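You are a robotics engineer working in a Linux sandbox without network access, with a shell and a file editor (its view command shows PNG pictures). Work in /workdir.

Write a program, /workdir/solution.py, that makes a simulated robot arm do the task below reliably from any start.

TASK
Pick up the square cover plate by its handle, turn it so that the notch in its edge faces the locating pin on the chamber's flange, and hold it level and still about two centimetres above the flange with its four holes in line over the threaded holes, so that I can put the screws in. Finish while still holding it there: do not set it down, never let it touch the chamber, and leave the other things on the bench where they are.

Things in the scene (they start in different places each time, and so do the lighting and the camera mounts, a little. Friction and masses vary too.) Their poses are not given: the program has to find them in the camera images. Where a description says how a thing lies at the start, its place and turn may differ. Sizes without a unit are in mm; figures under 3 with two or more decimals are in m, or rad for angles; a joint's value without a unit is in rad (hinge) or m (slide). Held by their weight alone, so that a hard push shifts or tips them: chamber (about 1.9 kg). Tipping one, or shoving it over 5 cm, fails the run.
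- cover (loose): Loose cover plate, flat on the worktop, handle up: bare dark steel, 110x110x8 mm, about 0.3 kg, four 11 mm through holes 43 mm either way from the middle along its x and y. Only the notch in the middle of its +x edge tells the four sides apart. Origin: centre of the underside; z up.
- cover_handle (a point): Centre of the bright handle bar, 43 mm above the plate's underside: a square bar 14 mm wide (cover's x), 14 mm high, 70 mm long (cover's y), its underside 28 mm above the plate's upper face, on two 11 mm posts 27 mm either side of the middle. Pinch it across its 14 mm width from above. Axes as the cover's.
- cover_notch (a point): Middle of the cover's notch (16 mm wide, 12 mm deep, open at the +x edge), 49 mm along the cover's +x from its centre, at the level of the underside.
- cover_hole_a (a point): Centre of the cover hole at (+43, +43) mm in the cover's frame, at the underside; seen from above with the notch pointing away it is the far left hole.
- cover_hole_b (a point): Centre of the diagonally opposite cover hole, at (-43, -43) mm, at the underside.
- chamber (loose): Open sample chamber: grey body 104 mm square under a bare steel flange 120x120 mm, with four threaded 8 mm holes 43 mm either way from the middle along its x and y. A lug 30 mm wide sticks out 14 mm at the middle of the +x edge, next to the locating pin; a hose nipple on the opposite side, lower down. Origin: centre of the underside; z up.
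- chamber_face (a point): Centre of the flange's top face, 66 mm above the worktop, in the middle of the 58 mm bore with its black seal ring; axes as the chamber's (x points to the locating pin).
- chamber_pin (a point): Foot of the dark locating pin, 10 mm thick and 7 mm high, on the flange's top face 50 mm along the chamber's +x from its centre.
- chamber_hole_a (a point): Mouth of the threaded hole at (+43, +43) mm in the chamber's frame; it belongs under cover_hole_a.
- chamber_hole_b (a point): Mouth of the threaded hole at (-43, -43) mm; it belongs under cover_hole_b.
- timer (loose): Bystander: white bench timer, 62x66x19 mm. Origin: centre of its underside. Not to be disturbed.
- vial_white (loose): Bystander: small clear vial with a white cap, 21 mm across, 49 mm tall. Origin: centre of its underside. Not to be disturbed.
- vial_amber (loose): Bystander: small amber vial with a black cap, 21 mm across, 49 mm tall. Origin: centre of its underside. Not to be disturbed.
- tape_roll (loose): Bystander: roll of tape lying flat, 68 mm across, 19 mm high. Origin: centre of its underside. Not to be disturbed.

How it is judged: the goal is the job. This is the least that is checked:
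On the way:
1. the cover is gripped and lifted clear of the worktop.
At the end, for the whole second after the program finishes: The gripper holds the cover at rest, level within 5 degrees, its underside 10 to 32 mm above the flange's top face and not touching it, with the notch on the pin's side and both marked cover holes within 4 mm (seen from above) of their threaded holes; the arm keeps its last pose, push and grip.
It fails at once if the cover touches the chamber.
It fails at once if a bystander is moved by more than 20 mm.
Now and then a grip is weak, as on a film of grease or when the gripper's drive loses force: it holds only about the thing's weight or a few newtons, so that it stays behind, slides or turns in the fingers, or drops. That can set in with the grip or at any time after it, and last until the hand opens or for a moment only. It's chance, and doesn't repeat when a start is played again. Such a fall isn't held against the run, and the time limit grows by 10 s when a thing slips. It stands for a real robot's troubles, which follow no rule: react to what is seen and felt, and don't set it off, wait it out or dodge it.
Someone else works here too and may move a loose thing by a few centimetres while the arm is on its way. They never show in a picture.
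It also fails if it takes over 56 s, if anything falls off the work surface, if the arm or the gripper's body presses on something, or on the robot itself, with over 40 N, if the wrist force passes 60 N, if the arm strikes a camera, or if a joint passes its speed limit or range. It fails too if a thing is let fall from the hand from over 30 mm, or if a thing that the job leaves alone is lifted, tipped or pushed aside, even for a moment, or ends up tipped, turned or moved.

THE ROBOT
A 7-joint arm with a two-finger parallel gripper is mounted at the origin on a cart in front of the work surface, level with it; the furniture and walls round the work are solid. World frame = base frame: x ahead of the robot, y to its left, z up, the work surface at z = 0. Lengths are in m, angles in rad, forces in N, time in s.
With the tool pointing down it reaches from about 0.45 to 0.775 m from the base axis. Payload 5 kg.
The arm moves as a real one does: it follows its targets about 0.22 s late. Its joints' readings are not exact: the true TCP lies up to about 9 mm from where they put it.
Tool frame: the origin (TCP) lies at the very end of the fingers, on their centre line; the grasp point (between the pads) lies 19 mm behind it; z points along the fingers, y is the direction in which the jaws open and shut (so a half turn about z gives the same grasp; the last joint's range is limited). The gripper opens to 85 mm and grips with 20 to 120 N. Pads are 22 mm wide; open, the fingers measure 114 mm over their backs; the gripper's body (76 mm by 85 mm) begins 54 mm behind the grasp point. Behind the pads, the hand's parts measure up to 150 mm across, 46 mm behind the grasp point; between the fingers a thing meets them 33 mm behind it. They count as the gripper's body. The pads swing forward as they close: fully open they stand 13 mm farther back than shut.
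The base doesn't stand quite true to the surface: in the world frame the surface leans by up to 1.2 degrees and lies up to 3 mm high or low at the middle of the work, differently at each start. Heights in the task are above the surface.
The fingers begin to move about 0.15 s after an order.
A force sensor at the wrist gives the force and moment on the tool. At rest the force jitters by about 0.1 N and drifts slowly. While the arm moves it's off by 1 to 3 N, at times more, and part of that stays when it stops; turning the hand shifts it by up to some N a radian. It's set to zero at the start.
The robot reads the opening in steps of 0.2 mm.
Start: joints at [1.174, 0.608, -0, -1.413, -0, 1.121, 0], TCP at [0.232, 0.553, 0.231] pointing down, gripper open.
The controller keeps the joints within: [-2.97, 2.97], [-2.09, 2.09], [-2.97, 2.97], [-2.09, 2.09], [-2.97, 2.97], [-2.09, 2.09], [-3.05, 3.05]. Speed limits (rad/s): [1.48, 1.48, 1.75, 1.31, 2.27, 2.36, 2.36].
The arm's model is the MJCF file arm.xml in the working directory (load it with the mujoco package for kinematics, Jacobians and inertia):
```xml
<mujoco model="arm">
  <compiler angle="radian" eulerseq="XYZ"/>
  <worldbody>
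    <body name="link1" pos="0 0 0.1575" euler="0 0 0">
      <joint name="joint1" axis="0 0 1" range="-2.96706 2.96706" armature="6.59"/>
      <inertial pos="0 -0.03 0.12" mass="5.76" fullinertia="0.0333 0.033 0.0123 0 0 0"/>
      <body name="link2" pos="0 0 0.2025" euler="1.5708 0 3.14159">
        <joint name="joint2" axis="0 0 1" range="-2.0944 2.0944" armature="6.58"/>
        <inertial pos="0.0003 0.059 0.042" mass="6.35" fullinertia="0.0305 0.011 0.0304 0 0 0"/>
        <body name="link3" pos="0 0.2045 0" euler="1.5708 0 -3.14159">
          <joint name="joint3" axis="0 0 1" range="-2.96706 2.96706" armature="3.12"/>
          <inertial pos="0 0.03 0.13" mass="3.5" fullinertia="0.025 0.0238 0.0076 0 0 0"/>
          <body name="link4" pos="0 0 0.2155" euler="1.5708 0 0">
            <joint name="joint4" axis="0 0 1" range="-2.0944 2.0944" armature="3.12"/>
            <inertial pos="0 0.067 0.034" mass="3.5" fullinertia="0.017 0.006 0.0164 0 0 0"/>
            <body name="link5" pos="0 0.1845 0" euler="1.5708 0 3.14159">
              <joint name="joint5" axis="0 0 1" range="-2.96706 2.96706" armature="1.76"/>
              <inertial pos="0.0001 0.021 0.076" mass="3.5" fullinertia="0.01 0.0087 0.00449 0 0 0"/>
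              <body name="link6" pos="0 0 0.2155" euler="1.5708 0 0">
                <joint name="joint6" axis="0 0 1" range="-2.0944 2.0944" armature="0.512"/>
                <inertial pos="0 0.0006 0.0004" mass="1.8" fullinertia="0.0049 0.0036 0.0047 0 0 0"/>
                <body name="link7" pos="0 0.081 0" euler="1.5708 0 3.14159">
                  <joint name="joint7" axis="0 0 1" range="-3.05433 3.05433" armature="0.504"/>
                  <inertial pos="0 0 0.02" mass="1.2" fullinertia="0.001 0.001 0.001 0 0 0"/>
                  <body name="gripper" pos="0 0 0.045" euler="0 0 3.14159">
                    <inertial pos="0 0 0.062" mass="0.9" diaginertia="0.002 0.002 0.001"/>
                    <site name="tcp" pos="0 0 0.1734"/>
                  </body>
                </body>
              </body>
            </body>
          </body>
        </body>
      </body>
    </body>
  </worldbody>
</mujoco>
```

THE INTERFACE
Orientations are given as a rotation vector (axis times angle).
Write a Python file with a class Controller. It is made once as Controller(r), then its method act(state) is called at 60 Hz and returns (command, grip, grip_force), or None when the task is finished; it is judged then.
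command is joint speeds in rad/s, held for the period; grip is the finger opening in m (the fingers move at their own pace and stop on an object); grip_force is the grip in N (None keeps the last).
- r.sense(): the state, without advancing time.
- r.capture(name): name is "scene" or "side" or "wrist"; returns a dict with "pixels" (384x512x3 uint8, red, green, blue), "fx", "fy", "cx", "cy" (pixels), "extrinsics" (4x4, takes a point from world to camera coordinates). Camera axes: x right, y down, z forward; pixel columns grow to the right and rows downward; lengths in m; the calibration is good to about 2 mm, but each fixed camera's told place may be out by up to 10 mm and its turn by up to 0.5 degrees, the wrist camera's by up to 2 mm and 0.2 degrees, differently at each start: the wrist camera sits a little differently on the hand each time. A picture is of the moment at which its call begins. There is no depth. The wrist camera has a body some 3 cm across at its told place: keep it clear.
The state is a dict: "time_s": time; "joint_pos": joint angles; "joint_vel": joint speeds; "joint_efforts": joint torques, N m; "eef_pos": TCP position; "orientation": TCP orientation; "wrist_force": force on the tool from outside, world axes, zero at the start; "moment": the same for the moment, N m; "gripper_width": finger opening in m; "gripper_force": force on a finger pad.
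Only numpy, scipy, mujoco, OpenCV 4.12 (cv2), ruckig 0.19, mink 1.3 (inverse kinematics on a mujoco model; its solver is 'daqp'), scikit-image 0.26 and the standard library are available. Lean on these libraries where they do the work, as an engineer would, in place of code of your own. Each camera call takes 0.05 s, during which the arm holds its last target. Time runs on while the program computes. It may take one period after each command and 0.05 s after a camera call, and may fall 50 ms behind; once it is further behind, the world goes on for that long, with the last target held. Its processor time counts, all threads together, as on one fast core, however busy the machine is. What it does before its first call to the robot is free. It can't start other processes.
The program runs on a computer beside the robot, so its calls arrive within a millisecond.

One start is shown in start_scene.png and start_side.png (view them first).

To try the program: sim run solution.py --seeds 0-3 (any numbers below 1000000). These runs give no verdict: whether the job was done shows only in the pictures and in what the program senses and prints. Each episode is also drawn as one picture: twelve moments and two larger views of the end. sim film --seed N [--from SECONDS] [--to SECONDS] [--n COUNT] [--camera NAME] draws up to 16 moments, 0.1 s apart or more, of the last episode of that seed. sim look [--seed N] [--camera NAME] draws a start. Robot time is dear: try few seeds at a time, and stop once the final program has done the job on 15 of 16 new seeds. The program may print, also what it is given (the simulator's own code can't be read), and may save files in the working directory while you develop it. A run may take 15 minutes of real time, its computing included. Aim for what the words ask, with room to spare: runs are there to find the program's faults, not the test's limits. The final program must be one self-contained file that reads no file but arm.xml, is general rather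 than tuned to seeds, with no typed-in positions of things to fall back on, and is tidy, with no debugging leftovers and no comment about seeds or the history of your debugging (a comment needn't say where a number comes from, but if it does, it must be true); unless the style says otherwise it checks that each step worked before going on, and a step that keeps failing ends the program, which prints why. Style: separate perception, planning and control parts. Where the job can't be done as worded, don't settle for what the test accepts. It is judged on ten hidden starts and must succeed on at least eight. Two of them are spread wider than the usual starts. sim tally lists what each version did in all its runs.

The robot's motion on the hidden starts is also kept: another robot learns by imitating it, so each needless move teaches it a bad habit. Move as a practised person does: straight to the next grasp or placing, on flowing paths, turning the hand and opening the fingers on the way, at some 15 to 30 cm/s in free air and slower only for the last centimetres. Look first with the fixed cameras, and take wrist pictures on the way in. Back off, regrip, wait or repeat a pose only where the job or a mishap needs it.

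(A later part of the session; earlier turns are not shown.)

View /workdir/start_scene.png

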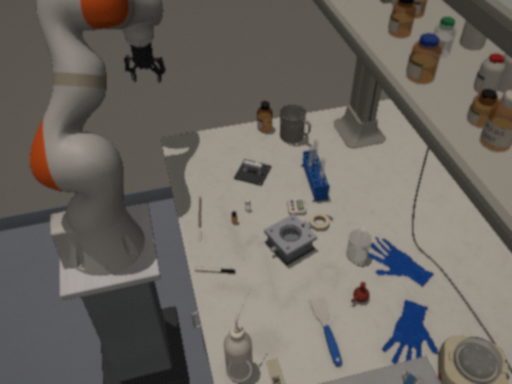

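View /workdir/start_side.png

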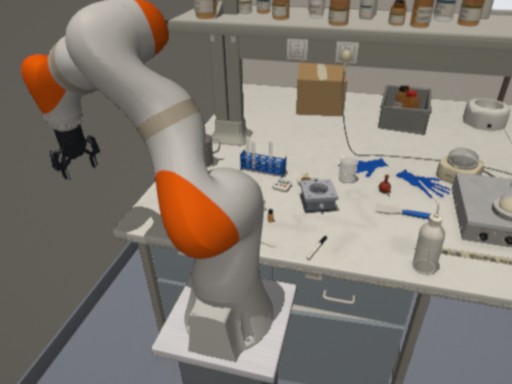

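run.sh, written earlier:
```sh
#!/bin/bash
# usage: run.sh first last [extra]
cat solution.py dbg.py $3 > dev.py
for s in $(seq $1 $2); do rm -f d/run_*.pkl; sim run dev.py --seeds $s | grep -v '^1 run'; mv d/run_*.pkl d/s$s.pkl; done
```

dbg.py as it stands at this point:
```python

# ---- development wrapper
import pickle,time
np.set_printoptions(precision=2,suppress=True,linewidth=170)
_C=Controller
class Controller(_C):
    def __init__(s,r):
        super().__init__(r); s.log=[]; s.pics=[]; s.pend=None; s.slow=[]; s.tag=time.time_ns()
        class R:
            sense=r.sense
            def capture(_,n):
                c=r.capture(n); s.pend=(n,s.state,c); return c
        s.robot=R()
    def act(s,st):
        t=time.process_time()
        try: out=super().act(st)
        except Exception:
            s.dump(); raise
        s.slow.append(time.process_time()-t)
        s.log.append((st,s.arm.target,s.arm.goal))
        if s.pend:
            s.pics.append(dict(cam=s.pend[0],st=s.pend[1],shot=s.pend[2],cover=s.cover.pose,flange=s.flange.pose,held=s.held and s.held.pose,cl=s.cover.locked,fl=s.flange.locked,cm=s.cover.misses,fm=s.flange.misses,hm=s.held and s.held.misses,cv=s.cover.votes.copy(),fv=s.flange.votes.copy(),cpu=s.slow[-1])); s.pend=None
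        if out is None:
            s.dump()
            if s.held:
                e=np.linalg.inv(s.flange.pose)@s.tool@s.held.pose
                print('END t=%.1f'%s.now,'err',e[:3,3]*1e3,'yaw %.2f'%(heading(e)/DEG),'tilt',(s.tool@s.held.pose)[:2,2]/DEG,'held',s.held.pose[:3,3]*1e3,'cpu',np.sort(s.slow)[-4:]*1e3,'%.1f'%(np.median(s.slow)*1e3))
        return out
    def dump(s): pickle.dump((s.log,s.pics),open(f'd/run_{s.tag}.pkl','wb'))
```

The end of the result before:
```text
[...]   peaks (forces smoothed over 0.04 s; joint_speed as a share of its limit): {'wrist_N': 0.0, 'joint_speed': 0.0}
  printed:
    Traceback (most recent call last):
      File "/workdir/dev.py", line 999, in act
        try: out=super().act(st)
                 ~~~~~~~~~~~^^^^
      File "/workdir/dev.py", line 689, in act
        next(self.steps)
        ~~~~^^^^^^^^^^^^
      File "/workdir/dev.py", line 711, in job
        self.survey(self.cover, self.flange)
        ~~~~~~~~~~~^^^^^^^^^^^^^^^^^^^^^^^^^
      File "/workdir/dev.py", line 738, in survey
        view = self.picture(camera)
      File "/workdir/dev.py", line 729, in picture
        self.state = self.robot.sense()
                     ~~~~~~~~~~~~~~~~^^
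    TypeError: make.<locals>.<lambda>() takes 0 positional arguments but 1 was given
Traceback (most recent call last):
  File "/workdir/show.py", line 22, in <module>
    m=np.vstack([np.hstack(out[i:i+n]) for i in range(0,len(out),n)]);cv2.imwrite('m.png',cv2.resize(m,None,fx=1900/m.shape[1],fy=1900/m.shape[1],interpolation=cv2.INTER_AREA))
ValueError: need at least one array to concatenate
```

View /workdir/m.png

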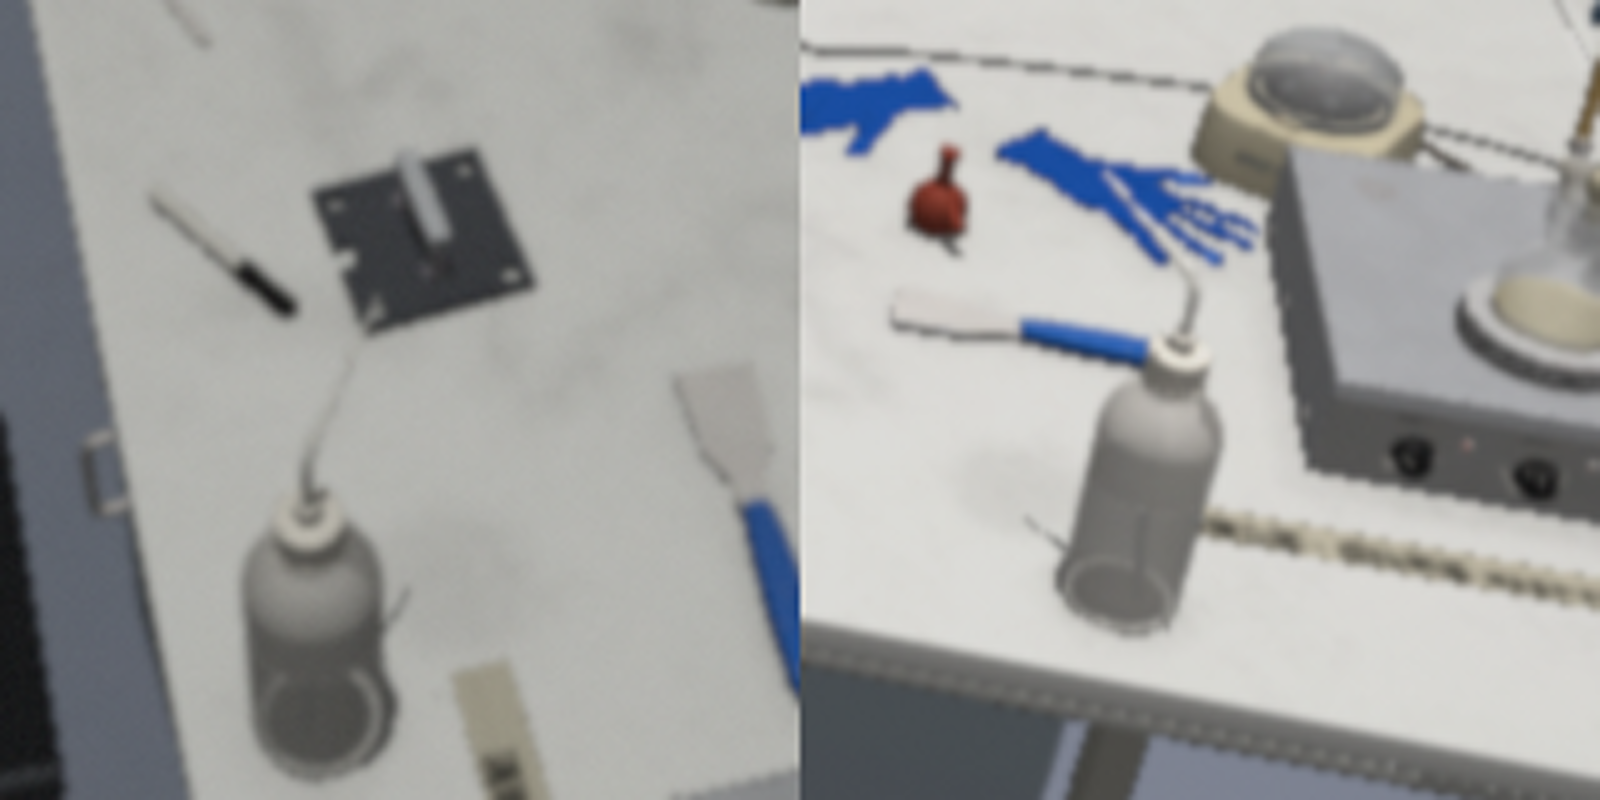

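```bash
cd /workdir; sed -i 's/sense=r.sense/sense=staticmethod(r.sense)/' dbg.py; ./run.sh 0 0; python show.py 0
```

View /workdir/m.png

```text
seed 0: ran (10.28 s)
  peaks (forces smoothed over 0.04 s; joint_speed as a share of its limit): {'wrist_N': 9.94, 'joint_speed': 0.53}
  printed:
    END t=8.9 err [-0.11  0.56 19.89] yaw -0.00 tilt [-0.42 -0.06] held [ 0.35  0.03 24.15] cpu [ 46.44  48.02  58.24 246.17] 0.0
seed 0 drawn, picture: /workdir/pics/film_27_0.png
0.00 [231.9 553.4 231.3] cover [522.  253.5   0.1 171.3  -0.   -0.1] False 0 [ 6.6 -4.1  3.4 -1.7] 246
1.37 [412.8 368.3 174.1] cover [522.  253.5   0.1 171.3  -0.   -0.1] False 1 [ 6.6 -4.1  3.4 -1.7] 46
1.57 [450.7 328.6 162. ] cover [524.3 231.    9.1 171.3  -0.9  -0.6] True 0 [19.  -0.7  2.4 -3.6] 48
1.77 [482.5 295.3 151.8] cover [524.2 231.    9.4 171.4  -0.9  -0.6] True 0 [ 35.   -8.6   8.7 -14.1] 28
1.97 [506.1 267.9 141.4] cover [524.2 231.    9.4 171.4  -0.9  -0.6] True 0 [ 35.   -8.6   8.7 -14.1] 23
2.17 [519.  245.7 128.2] cover [524.1 231.    9.4 171.4  -0.9  -0.5] True 0 [ 35.   -8.6   8.7 -14.1] 22
2.37 [523.  234.2 113.2] cover [524.  231.1   9.4 171.3  -0.8  -0.5] True 0 [ 35.   -8.6   8.7 -14.1] 23
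2.57 [523.8 231.4  95.9] cover [524.1 231.2   9.5 171.3  -0.8  -0.6] True 0 [ 35.   -8.6   8.7 -14.1] 23
2.77 [523.9 230.9  77.5] cover [524.  231.3   9.6 171.4  -0.8  -0.5] True 0 [ 35.   -8.6   8.7 -14.1] 22
2.97 [523.8 230.9  59.3] cover [523.9 231.4   9.6 171.3  -0.8  -0.6] True 0 [ 35.   -8.6   8.7 -14.1] 21
3.17 [523.7 231.   43.2] cover [523.8 231.6   9.7 171.4  -0.8  -0.6] True 0 [ 35.   -8.6   8.7 -14.1] 22
3.73 [523.7 231.1  33.9] held [  0.4  -0.1  24.1 -90.   -0.    0.1] 0 fl [ 470.2 -193.9   66.1  -27.8   -0.    -0.3] False 0 [ 2.7 -1.7 -2.3 -2.6] 24 F79
3.93 [523.7 231.1  33.9] held [  0.4  -0.1  24.2 -90.1  -0.1   0.1] 0 fl [ 470.2 -193.9   66.1  -27.8   -0.    -0.3] False 0 [ 2.7 -1.7 -2.3 -2.6] 22 F78
4.13 [523.4 231.   37.7] held [  0.4  -0.1  24.2 -90.1  -0.1   0.1] 0 fl [ 470.2 -193.9   66.1  -27.8   -0.    -0.3] False 0 [ 2.7 -1.7 -2.3 -2.6] 20 F78
4.33 [523.5 231.   54.3] held [  0.4  -0.1  24.2 -90.1  -0.2   0.1] 0 fl [ 470.2 -193.9   66.1  -27.8   -0.    -0.3] False 0 [ 2.7 -1.7 -2.3 -2.6] 25 F78
4.53 [523.6 230.4  81.1] held [  0.4  -0.1  24.2 -90.1  -0.2   0.1] 0 fl [ 470.2 -193.9   66.1  -27.8   -0.    -0.3] False 0 [ 2.7 -1.7 -2.3 -2.6] 22 F78
4.73 [523.4 224.9 109.7] held [  0.3  -0.1  24.2 -90.1  -0.1  -0.1] 0 fl [ 470.2 -193.9   66.1  -27.8   -0.    -0.3] False 0 [ 2.7 -1.7 -2.3 -2.6] 22 F78
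4.93 [522.5 210.9 130.6] held [  0.4  -0.1  24.3 -90.   -0.2  -0.1] 0 fl [ 470.2 -193.9   66.1  -27.8   -0.    -0.3] False 0 [ 2.7 -1.7 -2.3 -2.6] 19 F78
5.13 [521.1 187.8 138.3] held [  0.4  -0.1  24.2 -90.   -0.1  -0.1] 0 fl [ 470.2 -193.9   66.1  -27.8   -0.    -0.3] False 0 [ 2.7 -1.7 -2.3 -2.6] 19 F78
5.33 [519.3 159.3 139.9] held [  0.4  -0.1  24.2 -90.   -0.1  -0.1] 0 fl [ 470.2 -193.9   66.1  -27.8   -0.    -0.3] False 0 [ 2.7 -1.7 -2.3 -2.6] 21 F78
5.53 [517.4 129.4 140.1] held [  0.4  -0.1  24.2 -90.   -0.   -0.1] 0 fl [ 470.2 -193.9   66.1  -27.8   -0.    -0.3] False 0 [ 2.7 -1.7 -2.3 -2.6] 23 F78
5.73 [515.6  99.4 140.2] held [  0.5  -0.   24.2 -90.1  -0.   -0.1] 0 fl [ 470.2 -193.9   66.1  -27.8   -0.    -0.3] False 0 [ 2.7 -1.7 -2.3 -2.6] 21 F78
5.93 [513.6  69.3 140.2] held [  0.4  -0.   24.1 -90.   -0.   -0.1] 0 fl [ 470.2 -193.9   66.1  -27.8   -0.    -0.3] False 0 [ 2.7 -1.7 -2.3 -2.6] 21 F78
6.13 [511.8  39.2 140.2] held [  0.4  -0.   24.2 -90.   -0.   -0.1] 0 fl [ 470.2 -193.9   66.1  -27.8   -0.    -0.3] False 0 [ 2.7 -1.7 -2.3 -2.6] 26 F78
6.33 [509.9   9.1 140.2] held [  0.4  -0.   24.2 -90.   -0.1  -0.1] 0 fl [ 470.2 -193.9   66.1  -27.8   -0.    -0.3] False 0 [ 2.7 -1.7 -2.3 -2.6] 30 F78
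6.53 [508.  -20.9 140.2] held [  0.4   0.   24.2 -90.   -0.   -0.2] 0 fl [ 470.2 -193.9   66.1  -27.8   -0.    -0.3] False 1 [ 2.7 -1.7 -2.3 -2.6] 39 F78
6.73 [506.1 -51.  140.2] held [  0.4   0.   24.2 -90.   -0.1  -0.1] 0 fl [ 476.1 -203.1   72.3  -27.8   -0.2   -0.2] True 0 [  2.7 -10.3  -2.3  -2.6] 58 F78
6.93 [504.3 -80.8 140.3] held [  0.3   0.1  24.3 -90.1  -0.1  -0. ] 0 fl [ 476.9 -203.3   73.1  -27.5   -0.7    0.1] True 0 [  2.7 -18.9 -11.8  -2.6] 38 F78
7.13 [ 503.8 -108.7  141.6] held [  0.4   0.1  24.3 -90.   -0.    0. ] 0 fl [ 476.5 -204.    71.6  -27.5   -0.5   -0.1] True 0 [  2.  -20.6 -21.4  -2.6] 35 F78
7.33 [ 504.7 -133.4  142.9] held [  0.3   0.   24.2 -90.   -0.    0. ] 0 fl [ 476.7 -203.8   70.8  -27.6   -0.4   -0.5] True 0 [ 13.3 -20.6 -29.9  -2.6] 29 F78
7.53 [ 500.1 -154.7  136.8] held [  0.4   0.1  24.2 -90.   -0.    0. ] 0 fl [ 476.9 -203.9   70.9  -27.6   -0.4   -0.2] True 0 [ 22.8 -20.6 -34.3  -6.4] 36 F78
7.73 [ 492.5 -172.6  127.4] held [  0.4   0.   24.2 -90.1  -0.   -0.1] 0 fl [ 476.8 -204.1   71.1  -27.6   -0.4    0. ] True 0 [ 22.8 -20.6 -34.3  -6.4] 32 F78
7.93 [ 484.6 -188.6  119. ] held [  0.4   0.   24.1 -90.1   0.   -0.1] 0 fl [ 476.7 -204.4   71.   -27.6   -0.5   -0. ] True 0 [ 22.8 -20.6 -34.3  -6.4] 22 F78
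8.13 [ 478.7 -199.7  115.9] held [  0.4   0.   24.1 -90.1   0.   -0.1] 0 fl [ 476.5 -204.7   71.   -27.7   -0.5   -0. ] True 0 [ 22.8 -20.6 -34.3  -6.4] 28 F78
8.33 [ 476.9 -203.1  115.3] held [  0.4   0.   24.1 -90.1   0.   -0.1] 0 fl [ 476.3 -205.2   70.9  -27.7   -0.5   -0.1] True 0 [ 22.8 -20.6 -34.3  -6.4] 26 F78
8.53 [ 476.3 -204.1  115. ] held [  0.4   0.   24.1 -90.1   0.   -0.1] 0 fl [ 476.1 -205.7   70.9  -27.7   -0.5   -0.1] True 0 [ 22.8 -20.6 -34.3  -6.4] 23 F78
8.73 [ 476.2 -204.3  115. ] held [  0.4   0.   24.2 -90.1   0.   -0.1] 0 fl [ 476.  -205.8   70.9  -27.7   -0.5   -0.1] True 0 [ 22.8 -20.6 -34.3  -6.4] 26 F78
8.93 [ 475.9 -205.1  114.9] held [  0.4   0.   24.1 -90.1   0.   -0.1] 0 fl [ 475.9 -205.9   70.9  -27.7   -0.5   -0.1] True 0 [ 22.8 -20.6 -34.3  -6.4] 25 F78
```

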